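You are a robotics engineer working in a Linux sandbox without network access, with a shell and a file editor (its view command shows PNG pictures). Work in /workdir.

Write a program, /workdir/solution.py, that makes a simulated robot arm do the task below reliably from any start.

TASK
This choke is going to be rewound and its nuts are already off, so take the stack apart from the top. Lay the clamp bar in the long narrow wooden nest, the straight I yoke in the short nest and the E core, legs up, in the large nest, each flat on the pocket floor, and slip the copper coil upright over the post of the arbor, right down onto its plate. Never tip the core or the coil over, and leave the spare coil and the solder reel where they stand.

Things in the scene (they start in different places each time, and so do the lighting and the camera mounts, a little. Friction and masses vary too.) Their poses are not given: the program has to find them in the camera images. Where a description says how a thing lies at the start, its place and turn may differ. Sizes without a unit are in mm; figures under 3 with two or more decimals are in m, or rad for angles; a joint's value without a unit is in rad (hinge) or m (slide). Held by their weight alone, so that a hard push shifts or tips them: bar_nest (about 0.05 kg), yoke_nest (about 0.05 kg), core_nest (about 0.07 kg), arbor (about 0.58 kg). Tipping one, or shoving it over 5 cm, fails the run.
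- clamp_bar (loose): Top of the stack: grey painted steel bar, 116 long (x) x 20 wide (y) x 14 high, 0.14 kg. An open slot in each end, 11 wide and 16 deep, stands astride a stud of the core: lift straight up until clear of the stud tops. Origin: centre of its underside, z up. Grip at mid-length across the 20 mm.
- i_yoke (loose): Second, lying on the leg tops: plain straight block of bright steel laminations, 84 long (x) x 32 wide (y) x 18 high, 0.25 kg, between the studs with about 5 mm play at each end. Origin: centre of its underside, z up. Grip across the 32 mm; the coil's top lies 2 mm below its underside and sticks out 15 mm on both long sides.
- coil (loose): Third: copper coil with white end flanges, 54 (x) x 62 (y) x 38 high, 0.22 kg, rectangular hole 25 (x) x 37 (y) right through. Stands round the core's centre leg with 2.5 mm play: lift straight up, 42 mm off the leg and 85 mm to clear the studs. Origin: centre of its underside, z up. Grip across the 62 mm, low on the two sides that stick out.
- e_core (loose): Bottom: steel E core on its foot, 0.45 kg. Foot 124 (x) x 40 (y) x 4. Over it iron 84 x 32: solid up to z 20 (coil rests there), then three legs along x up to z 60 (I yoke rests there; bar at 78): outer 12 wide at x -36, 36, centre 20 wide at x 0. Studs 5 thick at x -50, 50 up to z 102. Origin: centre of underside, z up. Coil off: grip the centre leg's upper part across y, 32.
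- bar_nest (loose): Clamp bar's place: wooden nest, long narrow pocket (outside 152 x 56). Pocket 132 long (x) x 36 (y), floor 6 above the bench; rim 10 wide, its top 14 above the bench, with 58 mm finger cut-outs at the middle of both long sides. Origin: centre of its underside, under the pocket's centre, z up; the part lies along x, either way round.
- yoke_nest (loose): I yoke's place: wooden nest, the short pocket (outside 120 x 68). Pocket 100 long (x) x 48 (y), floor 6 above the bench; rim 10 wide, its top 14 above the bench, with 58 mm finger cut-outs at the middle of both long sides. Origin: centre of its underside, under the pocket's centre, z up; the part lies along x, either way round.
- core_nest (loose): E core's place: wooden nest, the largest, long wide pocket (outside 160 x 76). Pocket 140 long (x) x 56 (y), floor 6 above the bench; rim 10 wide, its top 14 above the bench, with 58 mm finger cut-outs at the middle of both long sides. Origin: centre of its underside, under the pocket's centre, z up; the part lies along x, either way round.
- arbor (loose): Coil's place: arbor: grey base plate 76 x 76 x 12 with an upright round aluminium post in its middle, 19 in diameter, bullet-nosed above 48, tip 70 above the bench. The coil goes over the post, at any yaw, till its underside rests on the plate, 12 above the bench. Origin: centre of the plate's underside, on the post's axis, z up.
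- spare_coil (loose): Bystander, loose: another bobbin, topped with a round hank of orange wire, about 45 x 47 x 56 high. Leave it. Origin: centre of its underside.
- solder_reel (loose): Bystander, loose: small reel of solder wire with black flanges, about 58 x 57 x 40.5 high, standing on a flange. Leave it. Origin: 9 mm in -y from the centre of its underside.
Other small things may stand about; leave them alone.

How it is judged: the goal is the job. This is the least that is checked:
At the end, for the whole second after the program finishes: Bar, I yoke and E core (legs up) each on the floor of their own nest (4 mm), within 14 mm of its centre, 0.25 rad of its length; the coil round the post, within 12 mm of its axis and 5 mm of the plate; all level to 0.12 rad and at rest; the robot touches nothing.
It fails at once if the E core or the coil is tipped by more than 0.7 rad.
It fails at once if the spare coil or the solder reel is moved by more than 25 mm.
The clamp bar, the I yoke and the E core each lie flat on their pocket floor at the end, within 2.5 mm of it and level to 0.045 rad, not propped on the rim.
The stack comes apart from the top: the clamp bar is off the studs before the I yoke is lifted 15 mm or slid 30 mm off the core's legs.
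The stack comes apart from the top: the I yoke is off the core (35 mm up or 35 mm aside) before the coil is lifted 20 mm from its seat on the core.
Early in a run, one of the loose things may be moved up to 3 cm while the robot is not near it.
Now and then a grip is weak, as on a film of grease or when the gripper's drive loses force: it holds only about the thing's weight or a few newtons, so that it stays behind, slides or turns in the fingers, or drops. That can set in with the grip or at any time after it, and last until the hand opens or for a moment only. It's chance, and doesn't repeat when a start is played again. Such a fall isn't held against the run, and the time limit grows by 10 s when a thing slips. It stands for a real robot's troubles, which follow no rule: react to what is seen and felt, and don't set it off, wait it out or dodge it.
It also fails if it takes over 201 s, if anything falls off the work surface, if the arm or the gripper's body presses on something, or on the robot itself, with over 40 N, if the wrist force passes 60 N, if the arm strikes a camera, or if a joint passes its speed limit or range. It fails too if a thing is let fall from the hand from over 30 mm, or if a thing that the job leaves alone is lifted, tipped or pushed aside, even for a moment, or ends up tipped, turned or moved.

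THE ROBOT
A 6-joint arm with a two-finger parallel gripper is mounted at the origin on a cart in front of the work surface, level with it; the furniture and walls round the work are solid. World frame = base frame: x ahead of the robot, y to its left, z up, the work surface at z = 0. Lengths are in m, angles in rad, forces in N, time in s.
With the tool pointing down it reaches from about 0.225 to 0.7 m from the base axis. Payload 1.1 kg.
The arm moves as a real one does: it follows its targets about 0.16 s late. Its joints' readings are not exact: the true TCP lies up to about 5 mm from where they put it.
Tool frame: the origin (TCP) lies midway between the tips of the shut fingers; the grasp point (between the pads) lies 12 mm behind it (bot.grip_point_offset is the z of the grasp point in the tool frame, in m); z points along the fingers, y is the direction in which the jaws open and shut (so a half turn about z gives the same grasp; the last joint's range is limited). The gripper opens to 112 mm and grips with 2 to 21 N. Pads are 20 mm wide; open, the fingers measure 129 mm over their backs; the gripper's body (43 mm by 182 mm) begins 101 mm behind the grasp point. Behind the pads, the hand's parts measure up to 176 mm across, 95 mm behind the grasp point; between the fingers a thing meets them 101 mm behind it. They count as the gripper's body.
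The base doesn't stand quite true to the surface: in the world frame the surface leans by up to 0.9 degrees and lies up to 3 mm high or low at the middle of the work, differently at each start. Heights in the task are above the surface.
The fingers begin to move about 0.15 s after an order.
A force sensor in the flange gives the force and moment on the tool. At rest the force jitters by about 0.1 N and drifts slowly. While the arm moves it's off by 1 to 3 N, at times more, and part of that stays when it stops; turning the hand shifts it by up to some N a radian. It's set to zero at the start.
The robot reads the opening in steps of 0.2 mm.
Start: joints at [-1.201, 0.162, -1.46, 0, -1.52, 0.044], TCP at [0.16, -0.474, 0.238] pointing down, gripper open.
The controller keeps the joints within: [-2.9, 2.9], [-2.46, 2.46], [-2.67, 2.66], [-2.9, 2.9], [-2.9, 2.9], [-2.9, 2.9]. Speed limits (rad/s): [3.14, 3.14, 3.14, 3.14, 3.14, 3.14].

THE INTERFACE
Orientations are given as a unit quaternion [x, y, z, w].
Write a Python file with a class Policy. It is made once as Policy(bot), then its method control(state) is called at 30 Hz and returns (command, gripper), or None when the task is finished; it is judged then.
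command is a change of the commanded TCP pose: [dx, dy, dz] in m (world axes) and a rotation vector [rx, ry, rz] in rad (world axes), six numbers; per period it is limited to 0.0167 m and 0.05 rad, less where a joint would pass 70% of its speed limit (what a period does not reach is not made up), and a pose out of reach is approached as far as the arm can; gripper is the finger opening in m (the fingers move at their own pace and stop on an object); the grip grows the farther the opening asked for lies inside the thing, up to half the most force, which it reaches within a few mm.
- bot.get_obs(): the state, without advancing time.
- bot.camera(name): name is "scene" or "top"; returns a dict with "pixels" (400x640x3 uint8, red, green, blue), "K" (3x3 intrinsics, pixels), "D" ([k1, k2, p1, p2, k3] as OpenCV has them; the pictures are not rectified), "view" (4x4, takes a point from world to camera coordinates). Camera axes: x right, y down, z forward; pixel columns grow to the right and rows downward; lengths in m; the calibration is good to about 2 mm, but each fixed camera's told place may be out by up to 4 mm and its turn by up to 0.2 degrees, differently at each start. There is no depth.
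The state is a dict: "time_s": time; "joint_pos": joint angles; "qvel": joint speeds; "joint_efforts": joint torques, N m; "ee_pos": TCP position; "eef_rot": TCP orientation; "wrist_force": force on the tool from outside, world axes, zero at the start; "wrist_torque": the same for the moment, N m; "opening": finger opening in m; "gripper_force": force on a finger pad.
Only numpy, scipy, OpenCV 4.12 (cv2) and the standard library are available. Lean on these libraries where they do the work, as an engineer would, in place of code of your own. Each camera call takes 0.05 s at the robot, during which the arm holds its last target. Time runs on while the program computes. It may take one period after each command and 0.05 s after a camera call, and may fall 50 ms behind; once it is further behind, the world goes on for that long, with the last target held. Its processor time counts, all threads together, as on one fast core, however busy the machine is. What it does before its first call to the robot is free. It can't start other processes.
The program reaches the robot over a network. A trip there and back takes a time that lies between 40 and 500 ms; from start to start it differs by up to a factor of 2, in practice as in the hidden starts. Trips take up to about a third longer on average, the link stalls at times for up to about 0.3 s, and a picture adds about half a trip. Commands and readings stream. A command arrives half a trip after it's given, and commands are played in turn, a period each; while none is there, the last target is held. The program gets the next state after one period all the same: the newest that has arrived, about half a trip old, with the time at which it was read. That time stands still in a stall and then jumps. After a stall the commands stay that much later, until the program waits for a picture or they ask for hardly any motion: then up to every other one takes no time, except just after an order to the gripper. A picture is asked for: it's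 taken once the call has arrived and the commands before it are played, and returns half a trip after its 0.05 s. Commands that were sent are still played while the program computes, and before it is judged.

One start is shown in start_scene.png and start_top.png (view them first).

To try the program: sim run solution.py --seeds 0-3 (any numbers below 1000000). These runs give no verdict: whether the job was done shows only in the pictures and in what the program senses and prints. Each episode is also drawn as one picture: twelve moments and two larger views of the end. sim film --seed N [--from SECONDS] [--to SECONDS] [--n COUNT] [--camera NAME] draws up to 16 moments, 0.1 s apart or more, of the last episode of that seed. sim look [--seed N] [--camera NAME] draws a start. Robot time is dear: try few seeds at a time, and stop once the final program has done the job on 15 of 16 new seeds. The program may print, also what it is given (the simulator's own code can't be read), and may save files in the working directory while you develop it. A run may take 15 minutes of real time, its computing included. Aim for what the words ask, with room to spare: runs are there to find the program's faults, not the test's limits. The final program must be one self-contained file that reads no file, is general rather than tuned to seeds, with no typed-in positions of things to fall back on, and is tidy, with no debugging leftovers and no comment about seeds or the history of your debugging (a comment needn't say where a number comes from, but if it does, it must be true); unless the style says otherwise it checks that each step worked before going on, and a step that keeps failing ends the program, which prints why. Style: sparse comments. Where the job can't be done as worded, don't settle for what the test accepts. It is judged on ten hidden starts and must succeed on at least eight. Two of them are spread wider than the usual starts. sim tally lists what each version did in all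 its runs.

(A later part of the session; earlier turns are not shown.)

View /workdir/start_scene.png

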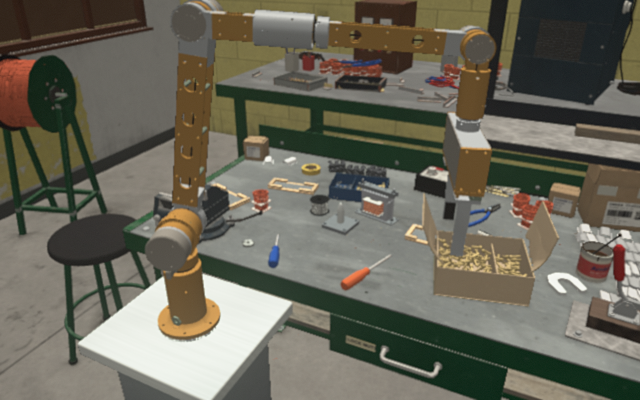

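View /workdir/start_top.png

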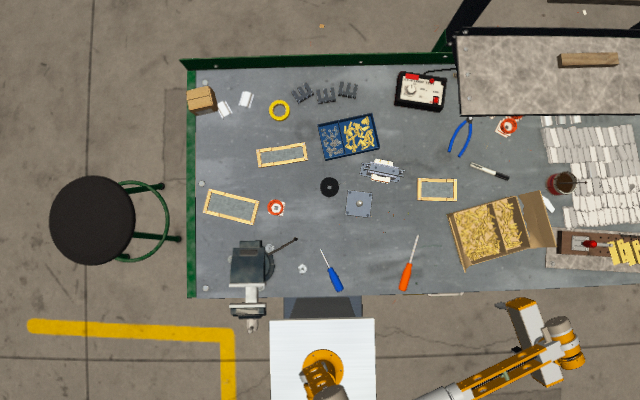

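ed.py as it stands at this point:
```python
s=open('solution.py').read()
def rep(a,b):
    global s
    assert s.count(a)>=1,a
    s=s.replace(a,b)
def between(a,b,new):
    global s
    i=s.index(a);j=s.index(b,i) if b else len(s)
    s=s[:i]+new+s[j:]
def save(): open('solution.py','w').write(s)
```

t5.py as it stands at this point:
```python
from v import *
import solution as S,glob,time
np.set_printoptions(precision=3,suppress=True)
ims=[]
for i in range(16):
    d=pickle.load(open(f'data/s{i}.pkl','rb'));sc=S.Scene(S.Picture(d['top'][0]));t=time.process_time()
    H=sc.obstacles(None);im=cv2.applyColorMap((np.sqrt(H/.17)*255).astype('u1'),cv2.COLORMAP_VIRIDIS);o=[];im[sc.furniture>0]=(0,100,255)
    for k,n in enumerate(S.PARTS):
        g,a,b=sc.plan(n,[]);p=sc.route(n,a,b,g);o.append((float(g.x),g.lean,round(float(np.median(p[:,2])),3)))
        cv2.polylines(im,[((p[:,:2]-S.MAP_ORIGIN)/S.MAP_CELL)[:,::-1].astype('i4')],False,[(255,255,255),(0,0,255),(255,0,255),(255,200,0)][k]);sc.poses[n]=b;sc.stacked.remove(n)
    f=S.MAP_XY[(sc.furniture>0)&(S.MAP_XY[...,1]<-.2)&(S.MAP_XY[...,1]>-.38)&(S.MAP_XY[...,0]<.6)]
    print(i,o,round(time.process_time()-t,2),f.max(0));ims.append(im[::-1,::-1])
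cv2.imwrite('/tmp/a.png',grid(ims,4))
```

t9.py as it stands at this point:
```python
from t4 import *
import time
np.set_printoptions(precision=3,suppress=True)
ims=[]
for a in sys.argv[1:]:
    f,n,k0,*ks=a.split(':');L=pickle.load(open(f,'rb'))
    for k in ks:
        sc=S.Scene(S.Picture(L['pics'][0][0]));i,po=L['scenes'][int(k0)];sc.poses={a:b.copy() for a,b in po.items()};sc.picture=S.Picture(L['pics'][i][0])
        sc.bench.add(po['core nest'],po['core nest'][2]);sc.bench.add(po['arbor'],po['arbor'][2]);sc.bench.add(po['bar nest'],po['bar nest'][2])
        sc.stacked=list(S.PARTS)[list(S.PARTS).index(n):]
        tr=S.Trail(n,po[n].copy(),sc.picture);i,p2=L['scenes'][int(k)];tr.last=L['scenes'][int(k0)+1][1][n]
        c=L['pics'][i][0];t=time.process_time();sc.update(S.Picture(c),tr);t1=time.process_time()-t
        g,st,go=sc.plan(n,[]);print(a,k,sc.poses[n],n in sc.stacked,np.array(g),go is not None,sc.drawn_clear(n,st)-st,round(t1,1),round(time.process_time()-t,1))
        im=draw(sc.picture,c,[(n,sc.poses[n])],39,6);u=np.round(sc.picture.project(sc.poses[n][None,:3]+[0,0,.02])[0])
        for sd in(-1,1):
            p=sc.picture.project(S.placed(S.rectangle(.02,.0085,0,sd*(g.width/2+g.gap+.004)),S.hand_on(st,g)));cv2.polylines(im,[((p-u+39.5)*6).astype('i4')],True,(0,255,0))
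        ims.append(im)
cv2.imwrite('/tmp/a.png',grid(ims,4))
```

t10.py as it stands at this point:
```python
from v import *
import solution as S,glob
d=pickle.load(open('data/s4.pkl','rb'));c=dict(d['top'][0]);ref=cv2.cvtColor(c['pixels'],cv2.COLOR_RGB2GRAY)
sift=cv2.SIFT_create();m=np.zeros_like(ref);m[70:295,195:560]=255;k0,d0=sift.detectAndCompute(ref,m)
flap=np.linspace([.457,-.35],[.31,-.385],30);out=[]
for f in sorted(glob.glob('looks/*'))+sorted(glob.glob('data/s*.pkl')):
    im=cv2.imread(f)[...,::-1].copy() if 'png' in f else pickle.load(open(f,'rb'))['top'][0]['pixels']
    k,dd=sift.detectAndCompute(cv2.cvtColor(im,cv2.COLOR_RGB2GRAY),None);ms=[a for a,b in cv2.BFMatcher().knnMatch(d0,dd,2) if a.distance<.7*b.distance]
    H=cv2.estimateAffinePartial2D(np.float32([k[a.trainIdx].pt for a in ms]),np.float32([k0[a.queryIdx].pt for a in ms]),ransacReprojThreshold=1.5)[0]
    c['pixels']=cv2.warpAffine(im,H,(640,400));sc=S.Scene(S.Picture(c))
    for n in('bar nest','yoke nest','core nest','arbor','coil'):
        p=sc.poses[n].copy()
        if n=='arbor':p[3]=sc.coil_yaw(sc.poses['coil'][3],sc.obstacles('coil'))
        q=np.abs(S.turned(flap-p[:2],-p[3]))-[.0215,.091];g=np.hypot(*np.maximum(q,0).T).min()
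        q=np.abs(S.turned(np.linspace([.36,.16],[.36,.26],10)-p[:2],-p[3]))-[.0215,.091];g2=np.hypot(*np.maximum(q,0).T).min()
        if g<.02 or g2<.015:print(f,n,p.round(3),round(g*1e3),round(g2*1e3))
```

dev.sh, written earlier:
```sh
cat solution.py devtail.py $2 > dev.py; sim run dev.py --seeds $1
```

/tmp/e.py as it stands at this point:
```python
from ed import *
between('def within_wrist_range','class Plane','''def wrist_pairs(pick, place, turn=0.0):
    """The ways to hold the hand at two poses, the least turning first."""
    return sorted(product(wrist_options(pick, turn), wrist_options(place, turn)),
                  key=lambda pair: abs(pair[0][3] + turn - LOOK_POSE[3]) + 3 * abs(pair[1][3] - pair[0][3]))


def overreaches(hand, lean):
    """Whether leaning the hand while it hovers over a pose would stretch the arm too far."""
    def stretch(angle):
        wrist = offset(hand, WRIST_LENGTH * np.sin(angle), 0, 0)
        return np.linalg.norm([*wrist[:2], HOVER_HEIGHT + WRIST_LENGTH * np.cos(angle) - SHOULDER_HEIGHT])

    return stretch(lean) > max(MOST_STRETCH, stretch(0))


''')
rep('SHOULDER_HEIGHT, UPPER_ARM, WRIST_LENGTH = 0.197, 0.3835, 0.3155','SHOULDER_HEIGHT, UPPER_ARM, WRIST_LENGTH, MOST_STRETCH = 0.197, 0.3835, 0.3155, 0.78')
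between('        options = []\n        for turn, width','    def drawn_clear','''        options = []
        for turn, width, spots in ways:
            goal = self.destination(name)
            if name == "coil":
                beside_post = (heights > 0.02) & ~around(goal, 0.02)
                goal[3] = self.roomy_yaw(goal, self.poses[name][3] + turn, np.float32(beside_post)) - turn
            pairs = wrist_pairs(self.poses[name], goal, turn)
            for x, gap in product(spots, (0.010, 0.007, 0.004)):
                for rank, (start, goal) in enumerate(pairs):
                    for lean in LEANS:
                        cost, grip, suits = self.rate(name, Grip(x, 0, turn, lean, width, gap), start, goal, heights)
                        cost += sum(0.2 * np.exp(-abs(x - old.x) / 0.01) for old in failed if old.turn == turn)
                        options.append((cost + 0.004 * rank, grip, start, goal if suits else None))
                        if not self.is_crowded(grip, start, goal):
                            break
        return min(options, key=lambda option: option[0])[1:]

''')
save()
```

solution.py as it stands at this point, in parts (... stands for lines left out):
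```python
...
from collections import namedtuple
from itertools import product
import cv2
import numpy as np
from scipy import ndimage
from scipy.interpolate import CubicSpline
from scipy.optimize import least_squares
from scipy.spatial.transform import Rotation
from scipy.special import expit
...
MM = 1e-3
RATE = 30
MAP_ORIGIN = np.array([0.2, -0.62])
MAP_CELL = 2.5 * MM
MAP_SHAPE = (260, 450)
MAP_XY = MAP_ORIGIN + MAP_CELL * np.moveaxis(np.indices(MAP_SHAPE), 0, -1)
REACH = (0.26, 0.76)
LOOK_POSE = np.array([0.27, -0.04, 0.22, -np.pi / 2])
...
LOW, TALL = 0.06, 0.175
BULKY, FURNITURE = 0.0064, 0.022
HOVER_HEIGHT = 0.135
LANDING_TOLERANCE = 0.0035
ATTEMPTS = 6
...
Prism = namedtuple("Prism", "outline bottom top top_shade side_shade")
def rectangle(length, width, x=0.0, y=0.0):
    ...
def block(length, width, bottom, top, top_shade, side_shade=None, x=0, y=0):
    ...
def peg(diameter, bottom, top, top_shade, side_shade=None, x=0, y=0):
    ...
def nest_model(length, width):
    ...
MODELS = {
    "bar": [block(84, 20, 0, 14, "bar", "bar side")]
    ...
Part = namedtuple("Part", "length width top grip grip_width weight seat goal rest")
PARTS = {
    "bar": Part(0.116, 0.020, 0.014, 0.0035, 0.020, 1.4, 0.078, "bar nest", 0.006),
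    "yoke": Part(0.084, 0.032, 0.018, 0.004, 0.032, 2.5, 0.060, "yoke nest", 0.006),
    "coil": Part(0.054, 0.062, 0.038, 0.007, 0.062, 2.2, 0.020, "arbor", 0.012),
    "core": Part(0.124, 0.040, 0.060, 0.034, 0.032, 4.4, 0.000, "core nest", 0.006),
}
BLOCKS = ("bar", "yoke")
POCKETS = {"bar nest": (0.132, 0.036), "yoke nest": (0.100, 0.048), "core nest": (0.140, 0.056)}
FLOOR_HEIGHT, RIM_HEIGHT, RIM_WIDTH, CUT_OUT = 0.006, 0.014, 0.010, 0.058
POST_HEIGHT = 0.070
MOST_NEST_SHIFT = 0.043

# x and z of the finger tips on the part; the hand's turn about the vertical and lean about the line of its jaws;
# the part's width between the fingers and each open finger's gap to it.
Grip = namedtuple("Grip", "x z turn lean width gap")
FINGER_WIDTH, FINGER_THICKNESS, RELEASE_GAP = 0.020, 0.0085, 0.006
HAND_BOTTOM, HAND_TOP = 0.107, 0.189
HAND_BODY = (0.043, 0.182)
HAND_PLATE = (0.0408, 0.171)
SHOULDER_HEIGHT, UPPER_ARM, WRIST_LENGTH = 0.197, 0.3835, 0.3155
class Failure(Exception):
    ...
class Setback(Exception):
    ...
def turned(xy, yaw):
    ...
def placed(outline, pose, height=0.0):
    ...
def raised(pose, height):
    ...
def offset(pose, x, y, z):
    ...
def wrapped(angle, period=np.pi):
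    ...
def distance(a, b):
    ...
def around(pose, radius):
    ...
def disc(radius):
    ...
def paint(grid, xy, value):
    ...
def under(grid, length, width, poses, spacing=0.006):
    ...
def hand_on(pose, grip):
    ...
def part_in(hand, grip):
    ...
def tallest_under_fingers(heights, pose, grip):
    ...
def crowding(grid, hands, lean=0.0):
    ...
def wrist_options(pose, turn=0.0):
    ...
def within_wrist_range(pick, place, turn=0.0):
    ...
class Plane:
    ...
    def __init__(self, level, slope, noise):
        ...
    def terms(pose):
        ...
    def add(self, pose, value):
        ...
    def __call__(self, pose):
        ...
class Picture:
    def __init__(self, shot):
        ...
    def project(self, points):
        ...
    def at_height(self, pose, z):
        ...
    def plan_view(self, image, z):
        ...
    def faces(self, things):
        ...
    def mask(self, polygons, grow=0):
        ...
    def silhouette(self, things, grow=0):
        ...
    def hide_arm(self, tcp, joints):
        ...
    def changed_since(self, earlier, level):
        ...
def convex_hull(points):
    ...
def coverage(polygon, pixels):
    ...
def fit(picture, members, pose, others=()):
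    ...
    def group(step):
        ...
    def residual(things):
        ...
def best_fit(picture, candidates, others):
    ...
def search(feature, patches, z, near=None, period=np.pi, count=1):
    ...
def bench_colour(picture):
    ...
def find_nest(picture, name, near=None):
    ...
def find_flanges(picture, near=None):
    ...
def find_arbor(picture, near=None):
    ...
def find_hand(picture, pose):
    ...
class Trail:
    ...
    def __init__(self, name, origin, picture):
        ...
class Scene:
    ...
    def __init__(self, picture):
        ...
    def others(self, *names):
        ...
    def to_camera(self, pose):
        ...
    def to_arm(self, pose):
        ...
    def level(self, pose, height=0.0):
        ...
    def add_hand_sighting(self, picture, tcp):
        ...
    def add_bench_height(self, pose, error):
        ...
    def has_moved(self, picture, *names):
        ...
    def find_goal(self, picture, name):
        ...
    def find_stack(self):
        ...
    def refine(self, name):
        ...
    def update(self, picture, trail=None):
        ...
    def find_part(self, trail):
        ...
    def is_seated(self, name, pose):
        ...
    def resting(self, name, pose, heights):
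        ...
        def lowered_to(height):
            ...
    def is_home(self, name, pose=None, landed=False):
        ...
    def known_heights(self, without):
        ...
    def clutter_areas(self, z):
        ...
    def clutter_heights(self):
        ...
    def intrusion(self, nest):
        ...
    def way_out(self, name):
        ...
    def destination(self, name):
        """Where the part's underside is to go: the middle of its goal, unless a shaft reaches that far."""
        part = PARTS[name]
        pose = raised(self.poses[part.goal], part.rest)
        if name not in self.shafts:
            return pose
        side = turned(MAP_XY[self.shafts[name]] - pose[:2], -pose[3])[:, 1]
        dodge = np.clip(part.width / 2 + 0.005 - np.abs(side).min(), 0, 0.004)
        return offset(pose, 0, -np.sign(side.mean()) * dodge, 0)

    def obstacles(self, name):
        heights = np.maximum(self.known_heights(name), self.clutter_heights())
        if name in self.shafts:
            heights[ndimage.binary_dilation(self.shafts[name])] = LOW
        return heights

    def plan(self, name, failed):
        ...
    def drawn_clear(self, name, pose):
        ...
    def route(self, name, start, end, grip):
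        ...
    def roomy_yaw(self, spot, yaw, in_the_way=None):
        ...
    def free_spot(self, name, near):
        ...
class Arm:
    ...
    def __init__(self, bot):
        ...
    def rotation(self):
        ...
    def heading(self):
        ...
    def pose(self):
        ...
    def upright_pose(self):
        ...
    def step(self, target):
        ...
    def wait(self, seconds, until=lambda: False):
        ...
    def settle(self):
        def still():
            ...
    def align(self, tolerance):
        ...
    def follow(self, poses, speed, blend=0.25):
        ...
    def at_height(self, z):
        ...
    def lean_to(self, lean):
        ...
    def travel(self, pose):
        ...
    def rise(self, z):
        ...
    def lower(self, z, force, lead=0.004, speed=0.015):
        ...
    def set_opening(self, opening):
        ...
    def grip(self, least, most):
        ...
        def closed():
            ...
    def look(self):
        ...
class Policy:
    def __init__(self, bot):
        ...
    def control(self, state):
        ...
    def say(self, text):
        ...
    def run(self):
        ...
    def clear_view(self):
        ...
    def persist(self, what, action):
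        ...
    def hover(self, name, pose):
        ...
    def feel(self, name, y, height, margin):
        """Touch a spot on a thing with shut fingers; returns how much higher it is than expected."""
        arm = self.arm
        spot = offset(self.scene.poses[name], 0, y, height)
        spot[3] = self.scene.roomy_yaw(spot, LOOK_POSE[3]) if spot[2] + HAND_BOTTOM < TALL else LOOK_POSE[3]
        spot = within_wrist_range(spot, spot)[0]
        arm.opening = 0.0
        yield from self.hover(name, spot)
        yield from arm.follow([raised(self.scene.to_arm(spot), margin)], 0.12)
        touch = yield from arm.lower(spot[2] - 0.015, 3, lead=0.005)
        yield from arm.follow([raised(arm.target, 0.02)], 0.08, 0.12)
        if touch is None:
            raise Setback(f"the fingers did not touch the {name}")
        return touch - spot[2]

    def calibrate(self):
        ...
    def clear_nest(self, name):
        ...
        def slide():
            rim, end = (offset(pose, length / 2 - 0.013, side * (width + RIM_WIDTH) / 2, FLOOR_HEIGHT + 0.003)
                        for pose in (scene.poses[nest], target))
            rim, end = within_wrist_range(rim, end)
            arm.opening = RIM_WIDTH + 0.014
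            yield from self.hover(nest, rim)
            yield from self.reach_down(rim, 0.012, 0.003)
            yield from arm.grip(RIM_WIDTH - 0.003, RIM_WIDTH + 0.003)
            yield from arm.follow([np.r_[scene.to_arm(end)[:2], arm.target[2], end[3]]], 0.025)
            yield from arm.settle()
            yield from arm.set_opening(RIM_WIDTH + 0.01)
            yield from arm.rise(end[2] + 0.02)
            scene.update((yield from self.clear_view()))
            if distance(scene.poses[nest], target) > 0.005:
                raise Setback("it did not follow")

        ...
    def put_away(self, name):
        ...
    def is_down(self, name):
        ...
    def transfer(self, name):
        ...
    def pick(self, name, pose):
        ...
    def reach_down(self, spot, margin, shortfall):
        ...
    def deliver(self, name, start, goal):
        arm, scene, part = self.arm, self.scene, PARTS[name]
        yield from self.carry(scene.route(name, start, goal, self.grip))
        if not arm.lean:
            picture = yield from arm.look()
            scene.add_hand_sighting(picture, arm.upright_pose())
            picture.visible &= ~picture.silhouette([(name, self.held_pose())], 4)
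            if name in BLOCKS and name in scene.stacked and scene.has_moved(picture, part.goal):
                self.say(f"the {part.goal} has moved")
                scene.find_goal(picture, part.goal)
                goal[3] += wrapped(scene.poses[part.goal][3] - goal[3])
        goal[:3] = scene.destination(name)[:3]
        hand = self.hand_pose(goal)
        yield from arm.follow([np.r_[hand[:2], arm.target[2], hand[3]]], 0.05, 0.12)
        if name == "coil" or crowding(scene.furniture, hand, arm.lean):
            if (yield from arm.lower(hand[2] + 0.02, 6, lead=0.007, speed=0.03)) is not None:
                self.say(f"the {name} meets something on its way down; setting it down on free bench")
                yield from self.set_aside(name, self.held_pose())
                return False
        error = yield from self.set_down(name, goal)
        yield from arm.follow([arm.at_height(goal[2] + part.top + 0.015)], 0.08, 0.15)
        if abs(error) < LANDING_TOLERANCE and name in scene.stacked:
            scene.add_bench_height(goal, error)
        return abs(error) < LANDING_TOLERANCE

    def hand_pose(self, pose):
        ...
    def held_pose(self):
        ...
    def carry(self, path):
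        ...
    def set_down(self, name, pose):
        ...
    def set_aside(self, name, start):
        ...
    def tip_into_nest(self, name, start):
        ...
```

```bash
cd /workdir && cat > /tmp/e.py <<'E'
from ed import *
between('def within_wrist_range','class Plane','''def wrist_pairs(pick, place, turn=0.0):
    """The ways to hold the hand at two poses, the least turning first."""
    return sorted(product(wrist_options(pick, turn), wrist_options(place, turn)),
                  key=lambda pair: abs(pair[0][3] + turn - LOOK_POSE[3]) + 3 * abs(pair[1][3] - pair[0][3]))


def overreaches(hand, lean):
    """Whether leaning the hand while it hovers over a pose would stretch the arm too far."""
    def stretch(angle):
        wrist = offset(hand, WRIST_LENGTH * np.sin(angle), 0, 0)
        return np.linalg.norm([*wrist[:2], HOVER_HEIGHT + WRIST_LENGTH * np.cos(angle) - SHOULDER_HEIGHT])

    return stretch(lean) > max(MOST_STRETCH, stretch(0))


''')
rep('SHOULDER_HEIGHT, UPPER_ARM, WRIST_LENGTH = 0.197, 0.3835, 0.3155','SHOULDER_HEIGHT, UPPER_ARM, WRIST_LENGTH, MOST_STRETCH = 0.197, 0.3835, 0.3155, 0.78')
between('        options = []\n        for turn, width','    def drawn_clear','''        options = []
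        for turn, width, spots in ways:
            goal = self.destination(name)
            if name == "coil":
                beside_post = (heights > 0.02) & ~around(goal, 0.02)
                goal[3] = self.roomy_yaw(goal, self.poses[name][3] + turn, np.float32(beside_post)) - turn
            pairs = wrist_pairs(self.poses[name], goal, turn)
            holds = [(0.0, *pairs[0])]
            if self.crowded(Grip(0, part.grip, turn, 0, width, 0), pairs[0]):
                holds += [(lean, *pair) for lean in (-0.15, 0.15, -0.3, 0.3) for pair in pairs
                          if not any(overreaches(pose + [0, 0, 0, turn], lean) for pose in pair)]
            for x, gap, (lean, start, goal) in product(spots, (0.010, 0.007, 0.004), holds):
                grip = Grip(x, part.grip + 0.005 * abs(lean), turn, lean, width, gap)
                blocked = tallest_under_fingers(heights, start, grip) - start[2] + self.bench(start)
                grip = grip._replace(z=max(grip.z, blocked + 0.002))
                suits = name == "coil" or (tallest_under_fingers(heights, goal, grip._replace(gap=RELEASE_GAP))
                                           < part.rest + grip.z - MM)
                crowded = self.crowded(grip, (start, goal))
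                cost = abs(x) + 3 * (grip.z - part.grip) + 3 * (0.01 - gap) + 0.02 * turn + 0.03 * abs(lean)
                cost += 0.05 * (not suits) + 0.03 * (crowded > 0) + 0.3 * crowded + (grip.z > part.top - 0.005)
                cost += 0.001 * abs(goal[3] - start[3])
                cost += sum(0.2 * np.exp(-abs(x - old.x) / 0.01) for old in failed if old.turn == turn)
                options.append((cost, grip._replace(z=min(grip.z, part.top - 0.005)), start, goal if suits else None))
        return min(options, key=lambda option: option[0])[1:]

    def crowded(self, grip, poses):
        hands = [hand_on(pose, grip) for pose in poses]
        return sum(crowding(self.furniture, hand, grip.lean) for hand in hands if hand[2] + HAND_BOTTOM < TALL)

''')
rep('within_wrist_range(spot, spot)[0]','wrist_pairs(spot, spot)[0][0]')
rep('within_wrist_range(rim, end)','wrist_pairs(rim, end)[0]')
rep('if abs(error) < LANDING_TOLERANCE and name in scene.stacked:','if abs(error) < LANDING_TOLERANCE and name in scene.stacked and not arm.lean:')
save()
E
python3 /tmp/e.py 2>&1 || PYTHONPATH=. python3 /tmp/e.py; python3 t5.py; sh dev.sh 208,3,8
```

```bash
cd /workdir && sh dev.sh 7,10 inj3.py
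```

```text
Traceback (most recent call last):
  File "/tmp/e.py", line 1, in <module>
    from ed import *
ModuleNotFoundError: No module named 'ed'
0 [(0.0, 0.0, 0.029), (0.0, 0.0, 0.041), (0.0, 0.0, 0.056), (0.0, 0.0, 0.046)] 1.11 [ 0.468 -0.34 ]
1 [(0.0, 0.0, 0.029), (0.0, 0.0, 0.062), (0.0, 0.0, 0.102), (0.0, 0.0, 0.042)] 1.09 [ 0.47  -0.335]
2 [(0.0, 0.0, 0.117), (0.0, 0.0, 0.118), (0.0, 0.0, 0.088), (0.0, 0.0, 0.048)] 1.08 [ 0.468 -0.342]
3 [(0.0, 0.0, 0.062), (0.0, 0.0, 0.12), (0.0, 0.0, 0.052), (0.0, 0.0, 0.048)] 1.19 [ 0.463 -0.345]
4 [(0.0, 0.0, 0.029), (0.0, 0.0, 0.12), (0.0, 0.0, 0.092), (0.0, 0.0, 0.072)] 0.88 [ 0.468 -0.337]
5 [(0.0, 0.0, 0.029), (0.0, 0.0, 0.05), (0.0, 0.0, 0.072), (0.0, 0.0, 0.042)] 0.86 [ 0.465 -0.34 ]
6 [(0.0, 0.0, 0.074), (0.0, 0.0, 0.12), (0.0, 0.0, 0.102), (0.0, 0.0, 0.042)] 0.83 [ 0.468 -0.345]
7 [(0.0, 0.0, 0.029), (0.0, 0.0, 0.032), (0.0, 0.0, 0.104), (0.0, 0.0, 0.088)] 1.12 [ 0.468 -0.34 ]
8 [(0.0, 0.0, 0.029), (0.0, 0.0, 0.105), (0.0, 0.0, 0.069), (0.0, 0.0, 0.042)] 0.93 [ 0.465 -0.342]
9 [(0.0, 0.0, 0.075), (0.0, 0.0, 0.038), (0.0, 0.0, 0.134), (0.0, 0.0, 0.042)] 0.88 [ 0.47 -0.34]
10 [(0.0, 0.0, 0.117), (0.0, 0.0, 0.038), (0.0, 0.0, 0.132), (0.0, 0.0, 0.048)] 0.87 [ 0.47 -0.34]
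11 [(0.0, 0.0, 0.029), (0.0, 0.0, 0.032), (0.0, 0.0, 0.129), (0.0, 0.0, 0.072)] 1.04 [ 0.46 -0.34]
12 [(0.0, 0.0, 0.03), (0.0, 0.0, 0.12), (0.0, 0.0, 0.1), (0.0, 0.0, 0.042)] 1.18 [ 0.465 -0.34 ]
13 [(0.0, 0.0, 0.119), (0.0, 0.0, 0.062), (0.0, 0.0, 0.102), (0.0, 0.0, 0.028)] 0.72 [ 0.475 -0.342]
14 [(0.0, 0.0, 0.046), (0.0, 0.0, 0.038), (0.0, 0.0, 0.108), (0.0, 0.0, 0.048)] 0.73 [ 0.463 -0.337]
15 [(0.0, 0.0, 0.029), (0.0, 0.0, 0.12), (0.0, 0.0, 0.092), (0.0, 0.0, 0.052)] 0.72 [ 0.465 -0.34 ]
seed 208: ran (117.14 s, 3.48 s of it while the program computed)
  peaks (forces smoothed over 0.04 s; joint_speed as a share of its limit): {'wrist_N': 11.56, 'joint_speed': 0.4}
  printed:
          bench [ 0.657 -0.263] err 3.1 pred 0.0
          moved arbor 17.3 [0.495 0.277 0.002 0.158]
          bench [0.551 0.081] err 2.7 pred 2.3
          grip bar [-0.008  0.005  0.    -0.3    0.02   0.01 ]
          moved bar 144.1 [ 0.532 -0.332  0.009 -1.262]
      43.4 s  the bar is in place, 0.8 mm off centre
    id 0.0268
          bench [0.551 0.08 ] err 0.5 pred 4.7
          moved yoke 360.7 [ 0.552  0.08   0.011 -1.309]
      64.6 s  the yoke is in place, 1.3 mm off centre
          bench [0.495 0.277] err 0.9 pred 5.9
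          moved coil 562.0 [ 0.495  0.277  0.018 -1.588]
      94.4 s  the coil is in place, 0.6 mm off centre
          bench [ 0.432 -0.053] err -0.2 pred 4.5
          moved core 308.0 [ 0.432 -0.052  0.01  -1.549]
     115.2 s  the core is in place, 1.1 mm off centre
     115.2 s  done
seed 3: ran (163.97 s, 7.08 s of it while the program computed)
  peaks (forces smoothed over 0.04 s; joint_speed as a share of its limit): {'wrist_N': 11.55, 'joint_speed': 0.41}
  printed:
          bench [ 0.529 -0.25 ] err 0.5 pred 0.0
          moved bar nest 19.9 [ 0.455 -0.064  0.     1.355]
          bench [0.603 0.147] err 2.9 pred 0.4
          bench [ 0.455 -0.064] err -1.8 pred 1.6
          moved bar 203.1 [ 0.454 -0.062  0.007 -1.791]
      38.6 s  the bar is in place, 2.0 mm off centre
    id 0.0127
      38.6 s  something reaches into the yoke nest; sliding the nest 26 mm
          moved yoke nest 24.9 [ 4.160e-01 -2.990e-01 -1.000e-03  1.598e+00]
      58.9 s  the yoke lies awkwardly; setting it down on free bench
      60.5 s  yoke: it slipped out of the fingers
      64.0 s  the yoke is not in place
      71.5 s  the yoke lies awkwardly; setting it down on free bench
          moved yoke 109.8 [ 0.584 -0.34   0.    -2.5  ]
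      83.9 s  the yoke is not in place
      93.5 s  the yoke lies awkwardly; setting it down on free bench
          moved yoke 2.3 [ 0.585 -0.342  0.    -2.5  ]
     103.4 s  the yoke is not in place
     113.1 s  the yoke lies awkwardly; setting it down on free bench
     122.6 s  the yoke is not in place
     132.1 s  the yoke lies awkwardly; setting it down on free bench
     142.1 s  the yoke is not in place
     151.7 s  the yoke lies awkwardly; setting it down on free bench
     161.8 s  the yoke is not in place
     161.8 s  giving up: the yoke is not in place after 6 attempts
seed 8: ran (180.53 s, 5.8 s of it while the program computed)
  peaks (forces smoothed over 0.04 s; joint_speed as a share of its limit): {'wrist_N': 9.73, 'joint_speed': 0.4}
  printed:
          bench [ 0.553 -0.289] err 3.7 pred 0.0
          moved bar nest 17.4 [0.698 0.11  0.003 1.493]
          bench [0.698 0.11 ] err -0.1 pred 2.8
          bench [0.698 0.11 ] err -0.2 pred 2.7
          moved bar 420.6 [ 0.697  0.107  0.009 -1.651]
      41.7 s  the bar is in place, 3.2 mm off centre
    id 0.0180
      41.7 s  something reaches into the yoke nest; sliding the nest 43 mm
          moved yoke nest 41.1 [ 0.404 -0.311  0.004  1.423]
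          grip yoke [ 0.008   0.0048  0.     -0.15    0.032   0.01  ]
          moved yoke 143.6 [ 0.412 -0.313  0.01  -1.717]
      78.8 s  the top of the yoke is 7.7 mm from its proper height
      81.5 s  the yoke is not in place
          grip yoke [-0.008   0.0048  0.      0.15    0.032   0.01  ]
      92.7 s  the yoke lies awkwardly; setting it down on free bench
          moved yoke nest 15.0 [ 0.419 -0.313  0.004  1.424]
          moved yoke 150.6 [ 0.329 -0.187  0.003  1.438]
     107.1 s  the yoke is not in place
          grip yoke [-0.008   0.0048  0.      0.15    0.032   0.01  ]
          moved yoke 154.7 [ 0.42  -0.313  0.01   1.421]
     132.5 s  the yoke is in place, 0.3 mm off centre
          bench [0.51  0.339] err 1.1 pred 2.0
          moved coil 628.1 [0.511 0.339 0.015 0.93 ]
     160.4 s  the coil is in place, 1.9 mm off centre
          bench [ 0.433 -0.114] err -0.3 pred 3.6
          moved core 209.8 [ 0.433 -0.116  0.009 -1.375]
     178.6 s  the core is in place, 2.1 mm off centre
     178.6 s  done
seed 3 drawn, picture: /workdir/pics/film_50_3.png
seed 8 drawn, picture: /workdir/pics/film_50_8.png
seed 208 drawn, picture: /workdir/pics/film_50_208.png
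3 run
```

```text
seed 7: ran (172.13 s, 6.27 s of it while the program computed)
  peaks (forces smoothed over 0.04 s; joint_speed as a share of its limit): {'wrist_N': 9.24, 'joint_speed': 0.4}
  printed:
          bench [ 0.611 -0.256] err 3.2 pred 0.0
          moved core nest 24.2 [ 0.525 -0.009  0.003  1.399]
          bench [0.532 0.307] err 7.2 pred 2.1
       INJECTED side drop
          moved bar 293.8 [ 0.347 -0.126  0.005  1.918]
      43.9 s  the bar is not in place
    id 0.0382
          moved bar 385.8 [ 0.631  0.135  0.013 -1.351]
      72.5 s  the top of the bar is 0.8 mm from its proper height
      76.3 s  the bar is in place, 0.8 mm off centre
       INJECTED side drop
          moved yoke 265.1 [ 0.39  -0.106  0.005  1.451]
      99.3 s  the yoke is not in place
          moved yoke 430.9 [ 0.528  0.303  0.015 -1.719]
     120.7 s  the yoke is in place, 2.4 mm off centre
          bench [ 0.447 -0.272] err -1.8 pred 3.2
          moved coil 165.7 [ 0.447 -0.272  0.014 -1.817]
     147.2 s  the coil is in place, 0.2 mm off centre
          bench [ 0.525 -0.009] err -0.5 pred 5.2
          moved core 260.4 [ 0.526 -0.01   0.011 -1.74 ]
     170.2 s  the core is in place, 1.2 mm off centre
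     170.2 s  done
seed 10: ran (139.92 s, 6.24 s of it while the program computed)
  peaks (forces smoothed over 0.04 s; joint_speed as a share of its limit): {'wrist_N': 11.05, 'joint_speed': 0.41}
  printed:
          bench [ 0.53  -0.193] err 4.1 pred 0.0
          moved core nest 17.2 [0.617 0.183 0.003 1.346]
          bench [0.466 0.24 ] err 3.8 pred 3.2
       INJECTED side drop
          moved bar 187.9 [ 0.36  -0.112  0.005  1.721]
      37.8 s  the bar is not in place
    id 0.0274
          moved bar 186.6 [ 0.484  0.028  0.011 -1.349]
      55.9 s  the bar is in place, 0.7 mm off centre
       INJECTED side drop
          moved yoke 166.1 [ 0.399 -0.093  0.005  1.431]
      76.0 s  the yoke is not in place
          moved yoke 338.0 [ 0.467  0.238  0.013 -1.672]
      94.6 s  the yoke is in place, 1.3 mm off centre
          bench [ 0.449 -0.258] err 0.6 pred 3.9
          moved coil 104.2 [ 0.45  -0.259  0.016 -1.323]
     117.0 s  the coil is in place, 2.1 mm off centre
          bench [0.616 0.183] err -0.1 pred 6.1
          moved core 385.1 [ 0.617  0.181  0.012 -1.799]
     138.0 s  the core is in place, 2.4 mm off centre
     138.0 s  done
seed 7 drawn, picture: /workdir/pics/film_52_7.png
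seed 10 drawn, picture: /workdir/pics/film_52_10.png
2 run
```

View /workdir/pics/film_50_3.png

```bash
cd /workdir && cat t8.py tr.py v.py; cat > t9.py <<'E'
from v import *
import solution as S,sys
ims=[]
for a in sys.argv[1:]:
    i,k=a.split(':');L=pickle.load(open(f'data/run_{i}.pkl','rb'))
    print(i,[s[0] for s in L['scenes']])
    for kk in k.split(','):
        j,P=L['scenes'][int(kk)];c=L['pics'][j][0];p=S.Picture(c);u,v=p.project(P['yoke nest'][None,:3])[0].astype(int)
        im=np.ascontiguousarray(c['pixels'][...,::-1]);im=cv2.copyMakeBorder(im,70,70,70,70,0)[v:v+140,u:u+140]
        ims.append(cv2.resize(im,None,fx=4,fy=4,interpolation=cv2.INTER_CUBIC))
cv2.imwrite('/tmp/a.png',grid(ims,3))
E
python3 t9.py 0.0127:1,2,3 0.0180:1,2,3,5,6,7
```

View /tmp/a.png

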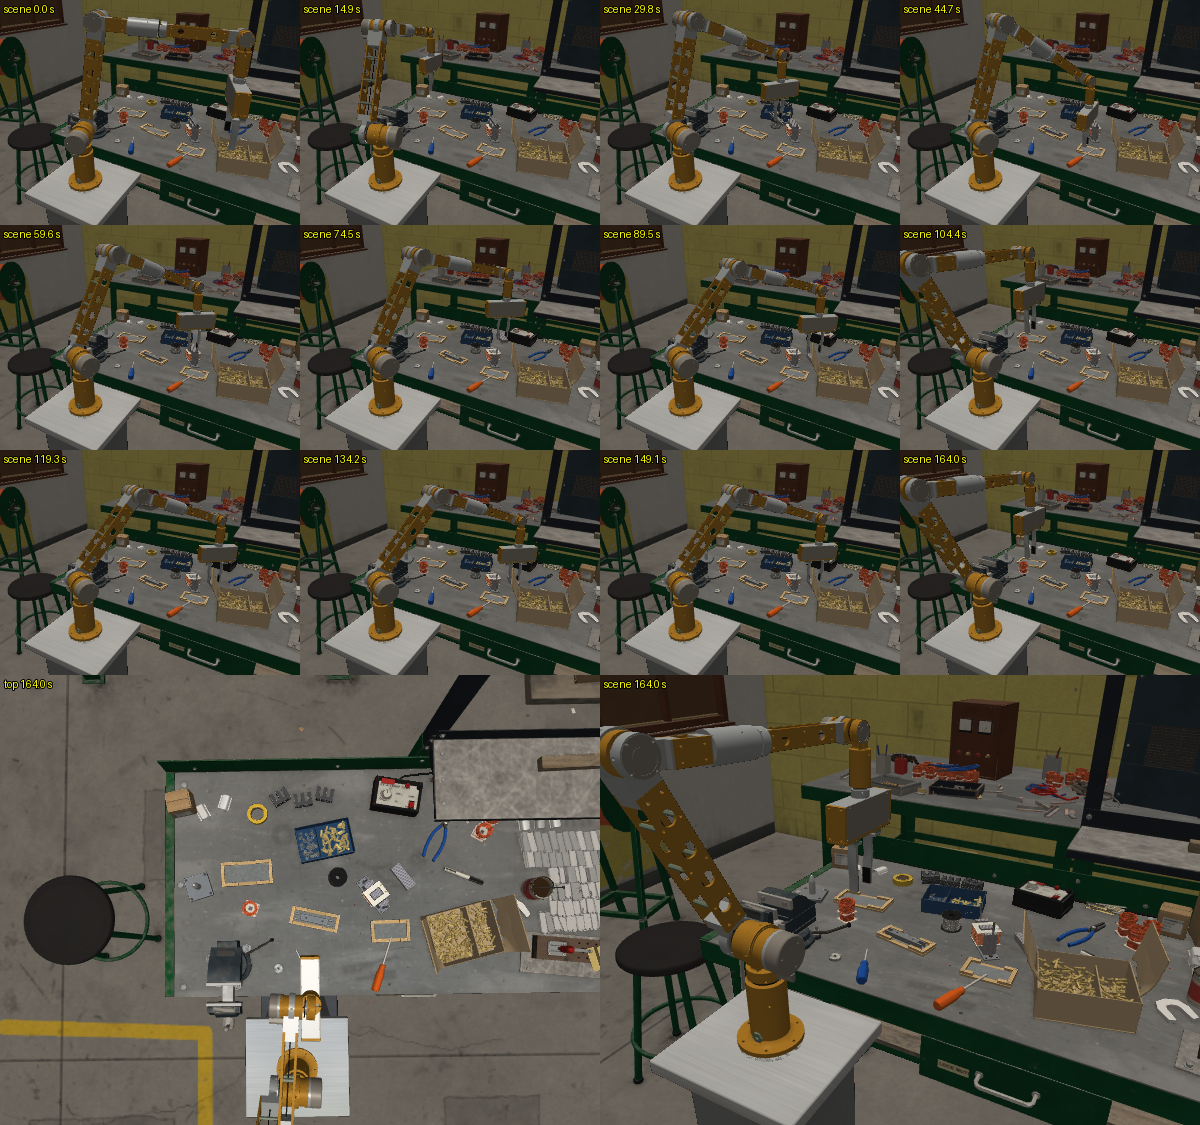

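```text
from t4 import *
ims=[]
for a in sys.argv[1:]:
    f,n,*ks=a.split(':');L=pickle.load(open(f'data/run_{f}.pkl','rb'))
    for k in ks:
        i,po=L['scenes'][int(k)];c=L['pics'][i][0];ims.append(draw(S.Picture(c),c,[(n,po[n])],39,6))
cv2.imwrite('/tmp/a.png',grid(ims,4))
import sys,pickle,numpy as np
np.set_printoptions(precision=1,suppress=True,linewidth=200,floatmode='fixed')
L=pickle.load(open(f'data/run_{sys.argv[1]}.pkl','rb'));a,b,k=float(sys.argv[2]),float(sys.argv[3]),int(sys.argv[4])
for st,tg,op,h in L['log'][::k]:
    if a<=st['time_s']<=b: print('%.2f'%st['time_s'],tg[:3]*1e3,st['ee_pos']*1e3,st['wrist_force'],st['wrist_torque']*100,'%.1f %.1f %.1f'%(op*1e3,st['opening']*1e3,st['gripper_force']))
import cv2,pickle,numpy as np
def proj(c,P):
    P=np.asarray(P,float);q=P@c['view'][:3,:3].T+c['view'][:3,3];u=q[...,:2]/q[...,2:]
    u=u*(1+c['D'][0]*(u*u).sum(-1,keepdims=True));return u*c['K'][[0,1],[0,1]]+c['K'][:2,2]
def crop(c,P,r,f):
    u=proj(c,P);return cv2.resize(cv2.getRectSubPix(np.ascontiguousarray(c['pixels'][...,::-1]),(2*r+1,2*r+1),(float(round(u[0])),float(round(u[1])))),None,fx=f,fy=f,interpolation=cv2.INTER_CUBIC)
def grid(im,n):
    im=im+[np.zeros_like(im[0])]*(-len(im)%n);return np.vstack([np.hstack(im[i:i+n]) for i in range(0,len(im),n)])
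def ray(c,u):
    n=cv2.undistortPoints(np.array([[u]],float),c['K'],np.array(c['D'],float))[0,0];T=np.linalg.inv(c['view']);return T[:3,3],T[:3,:3]@np.r_[n,1]
def tri(d,a,b):
    o,r=ray(d['top'][0],a);p,s=ray(d['scene'][0],b);t=np.linalg.lstsq(np.c_[r,-s],p-o,rcond=None)[0];return (o+r*t[0]).round(3),(p+s*t[1]).round(3)
def on(c,u,z):
    o,r=ray(c,u);return (o+r*(z-o[2])/r[2]).round(3)
0.0127 [2, 6, 8, 10, 12, 14, 16, 18, 20]
0.0180 [2, 6, 8, 10, 12, 14, 16, 19, 22]
```

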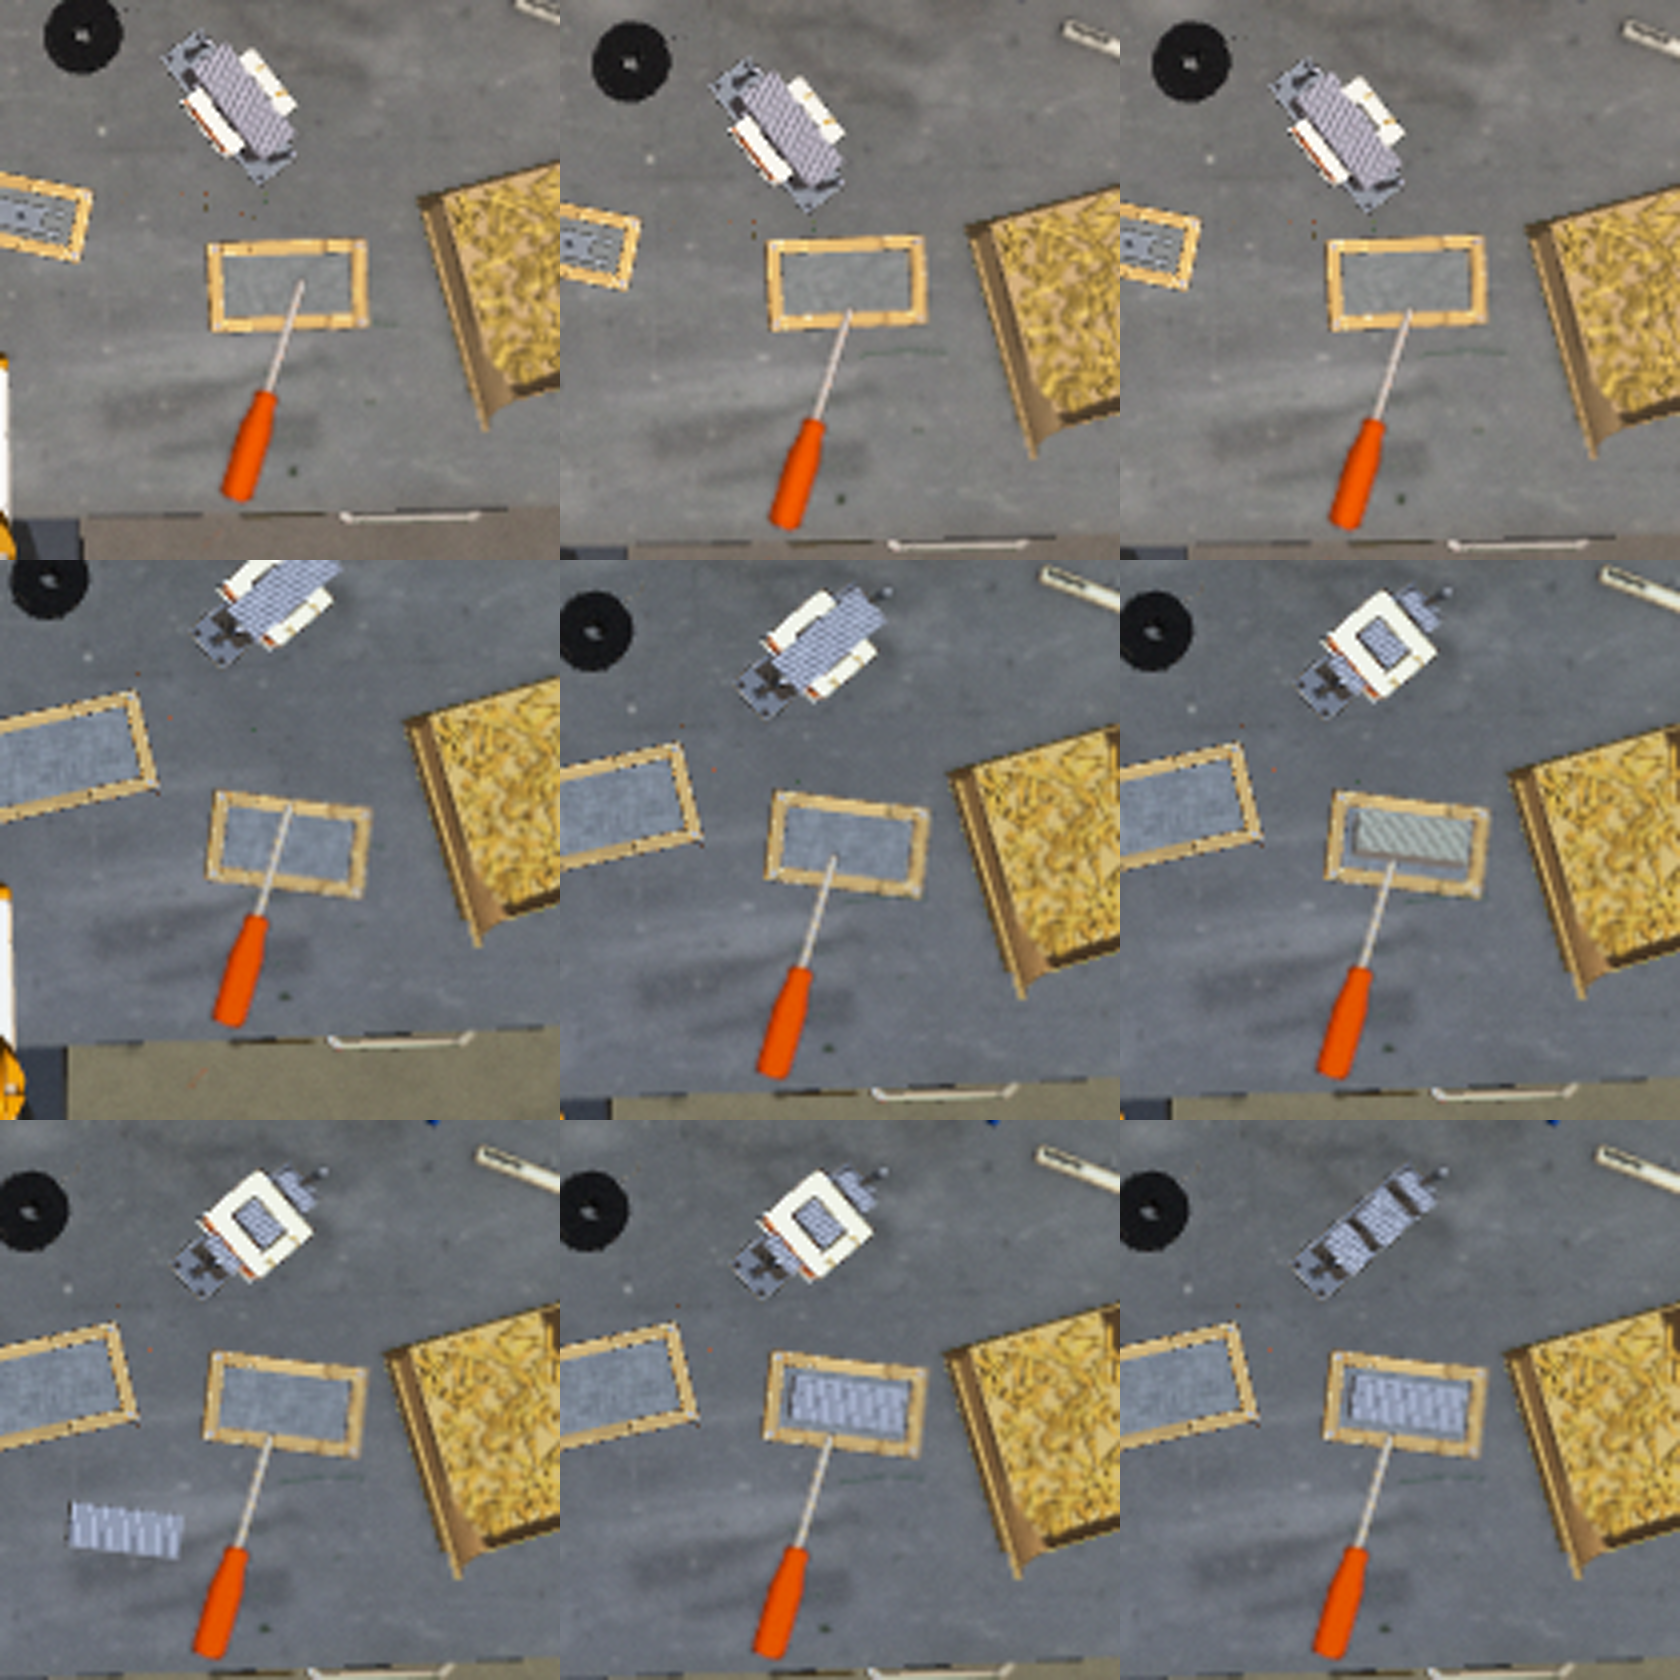

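```bash
cd /workdir && cat > /tmp/e.py <<'E'
from ed import *
rep('POST_HEIGHT = 0.070\nMOST_NEST_SHIFT = 0.043','POST_HEIGHT, SHAFT_HEIGHT = 0.070, 0.017\nMOST_NEST_SHIFT = 0.046')
rep('heights[ndimage.binary_dilation(self.shafts[name])] = LOW','heights[ndimage.binary_dilation(self.shafts[name])] = SHAFT_HEIGHT')
rep('''"""Where the part's underside is to go: the middle of its goal, unless a shaft reaches that far."""''','''"""Where the part's underside is to go: the middle of its goal, or of the room that a shaft leaves in it."""''')
rep('dodge = np.clip(part.width / 2 + 0.005 - np.abs(side).min(), 0, 0.004)','dodge = max(POCKETS[part.goal][1] / 2 - np.abs(side).min(), 0) / 2')
rep('''                suits = name == "coil" or (tallest_under_fingers(heights, goal, grip._replace(gap=RELEASE_GAP))
                                           < part.rest + grip.z - MM)
''','''                needed = tallest_under_fingers(heights, goal, grip._replace(gap=RELEASE_GAP)) - part.rest + MM
                suits = name == "coil" or needed < max(grip.z, part.top - 0.0055)
                if suits and name != "coil":
                    grip = grip._replace(z=max(grip.z, needed))
''')
save()
E
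PYTHONPATH=. python3 /tmp/e.py
cat > t10.py <<'E'
from v import *
import solution as S,sys
np.set_printoptions(precision=4,suppress=True)
for i in ('0.0127','0.0180'):
    L=pickle.load(open(f'data/run_{i}.pkl','rb'));sc=S.Scene(S.Picture(L['pics'][0][0]))
    j,P=L['scenes'][1];sc.picture=S.Picture(L['pics'][j][0]);sc.poses=P;sc.stacked.remove('bar');print(sc.way_out('yoke'));sc.shafts['yoke']=sc.intrusion('yoke nest')
    j,P=L['scenes'][2];sc.picture=S.Picture(L['pics'][j][0]);sc.poses=P
    print(sc.plan('yoke',[]),S.turned((sc.destination('yoke')-P['yoke nest'])[:2],-P['yoke nest'][3]))
E
python3 t10.py
cat > inj3.py <<'E'

_Q=Policy
class Policy(_Q):
    def __init__(s,bot): super().__init__(bot); s.n={'bar':0,'yoke':0}
    def tip_into_nest(s,name,start):
        s.n[name]=9; yield from super().tip_into_nest(name,start)
    def deliver(s,name,start,goal):
        if name in BLOCKS and s.n[name]<2:
            s.n[name]+=1; sc=s.scene; arm=s.arm; part=PARTS[name]
            nest=min(wrist_options(sc.poses['core nest']),key=lambda p:abs(p[3]-start[3]))
            if name=='yoke': nest=min(wrist_options(sc.poses['yoke nest']),key=lambda p:abs(p[3]-start[3]))
            w=(.056 if name=='bar' else .048)/2+.01+part.width*.2
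            ob=sc.obstacles(name)
            sd=min((-1,1),key=lambda k:under(ob,.12,.06,offset(nest,0,k*(w+.035),0)).mean())
            edge=offset(nest,0,sd*w,RIM_HEIGHT+[0,.02,.04][s.n[name]])
            yield from s.carry(sc.route(name,start,edge,s.grip)); yield from arm.follow([s.hand_pose(edge)],.04); yield from arm.settle()
            s.trail.last=edge; yield from arm.set_opening(.08)
            print('   INJECTED side drop'); return False
        return (yield from super().deliver(name,start,goal))
E
sh dev.sh 7,10 inj3.py
```

```text
[ 0.0248 -0.0087  0.      0.    ]
(Grip(x=np.float64(0.0), z=np.float32(0.012000001), turn=0.0, lean=0.0, width=0.032, gap=0.01), array([ 0.5288, -0.2497,  0.0602, -2.5041]), array([ 0.4177, -0.2992,  0.0052, -1.544 ])) [-0.     -0.0013]
[ 0.0438 -0.0141  0.      0.    ]
(Grip(x=np.float64(0.008), z=0.00475, turn=0.0, lean=-0.15, width=0.032, gap=0.01), array([ 0.5526, -0.2883,  0.0636, -0.8993]), array([ 0.4096, -0.3115,  0.0096, -1.7184])) [ 0.     -0.0054]
seed 7: ran (167.68 s, 6.95 s of it while the program computed)
  peaks (forces smoothed over 0.04 s; joint_speed as a share of its limit): {'wrist_N': 9.77, 'joint_speed': 0.4}
  printed:
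          bench [ 0.611 -0.256] err 3.2 pred 0.0
          moved core nest 24.2 [ 0.525 -0.009  0.003  1.399]
          bench [0.532 0.307] err 7.2 pred 2.1
       INJECTED side drop
          moved bar 288.8 [ 0.473 -0.002  0.006  1.407]
      37.7 s  the bar is not in place
    id 0.0382
      45.7 s  the bar lies on its side; tipping it off the rim of its nest
          moved bar 204.7 [0.627 0.134 0.013 1.805]
      64.6 s  the top of the bar is 0.7 mm from its proper height
      68.4 s  the bar is in place, 4.4 mm off centre
       INJECTED side drop
          moved yoke 584.9 [0.464 0.31  0.009 1.461]
      87.0 s  the yoke is not in place
      95.3 s  the yoke lies on its side; tipping it off the rim of its nest
          moved yoke nest 3.5 [0.527 0.305 0.009 1.446]
          moved yoke 64.5 [0.529 0.304 0.015 1.422]
     113.0 s  the top of the yoke is 0.3 mm from its proper height
     116.3 s  the yoke is in place, 1.5 mm off centre
          bench [ 0.447 -0.272] err -1.8 pred 3.3
          moved coil 165.9 [ 0.446 -0.273  0.014 -1.817]
     143.0 s  the coil is in place, 0.4 mm off centre
          bench [ 0.525 -0.009] err -0.5 pred 5.3
          moved core 260.1 [ 0.526 -0.01   0.011 -1.742]
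     165.6 s  the core is in place, 1.1 mm off centre
     165.6 s  done
seed 10: ran (162.91 s, 9.62 s of it while the program computed)
  peaks (forces smoothed over 0.04 s; joint_speed as a share of its limit): {'wrist_N': 12.49, 'joint_speed': 0.41}
  printed:
          bench [ 0.53  -0.193] err 4.1 pred 0.0
          moved core nest 17.2 [0.617 0.183 0.003 1.346]
          bench [0.466 0.24 ] err 3.8 pred 3.2
       INJECTED side drop
          moved bar 390.5 [0.544 0.196 0.006 1.345]
      33.0 s  the bar is not in place
    id 0.0274
       INJECTED side drop
          moved bar 14.5 [0.558 0.192 0.006 1.459]
      48.5 s  the bar is not in place
      56.4 s  the bar lies on its side; tipping it off the rim of its nest
          moved bar 179.8 [0.482 0.029 0.011 1.778]
      72.6 s  the top of the bar is -0.0 mm from its proper height
      75.0 s  the bar is in place, 1.4 mm off centre
       INJECTED side drop
          moved yoke 425.4 [0.531 0.231 0.007 1.451]
      90.2 s  the yoke is not in place
      98.0 s  the yoke lies on its side; tipping it off the rim of its nest
          moved yoke nest 2.1 [0.463 0.24  0.007 1.467]
          moved yoke 64.2 [0.468 0.24  0.013 1.466]
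     114.3 s  the top of the yoke is 0.3 mm from its proper height
     117.2 s  the yoke is in place, 4.5 mm off centre
          bench [ 0.449 -0.258] err 0.6 pred 3.9
          moved coil 104.2 [ 0.451 -0.26   0.016 -1.326]
     140.1 s  the coil is in place, 2.2 mm off centre
          bench [0.616 0.183] err -0.1 pred 6.1
          moved core 385.1 [ 0.616  0.181  0.012 -1.799]
     160.9 s  the core is in place, 1.9 mm off centre
     160.9 s  done
seed 7 drawn, picture: /workdir/pics/film_54_7.png
seed 10 drawn, picture: /workdir/pics/film_54_10.png
2 run
```

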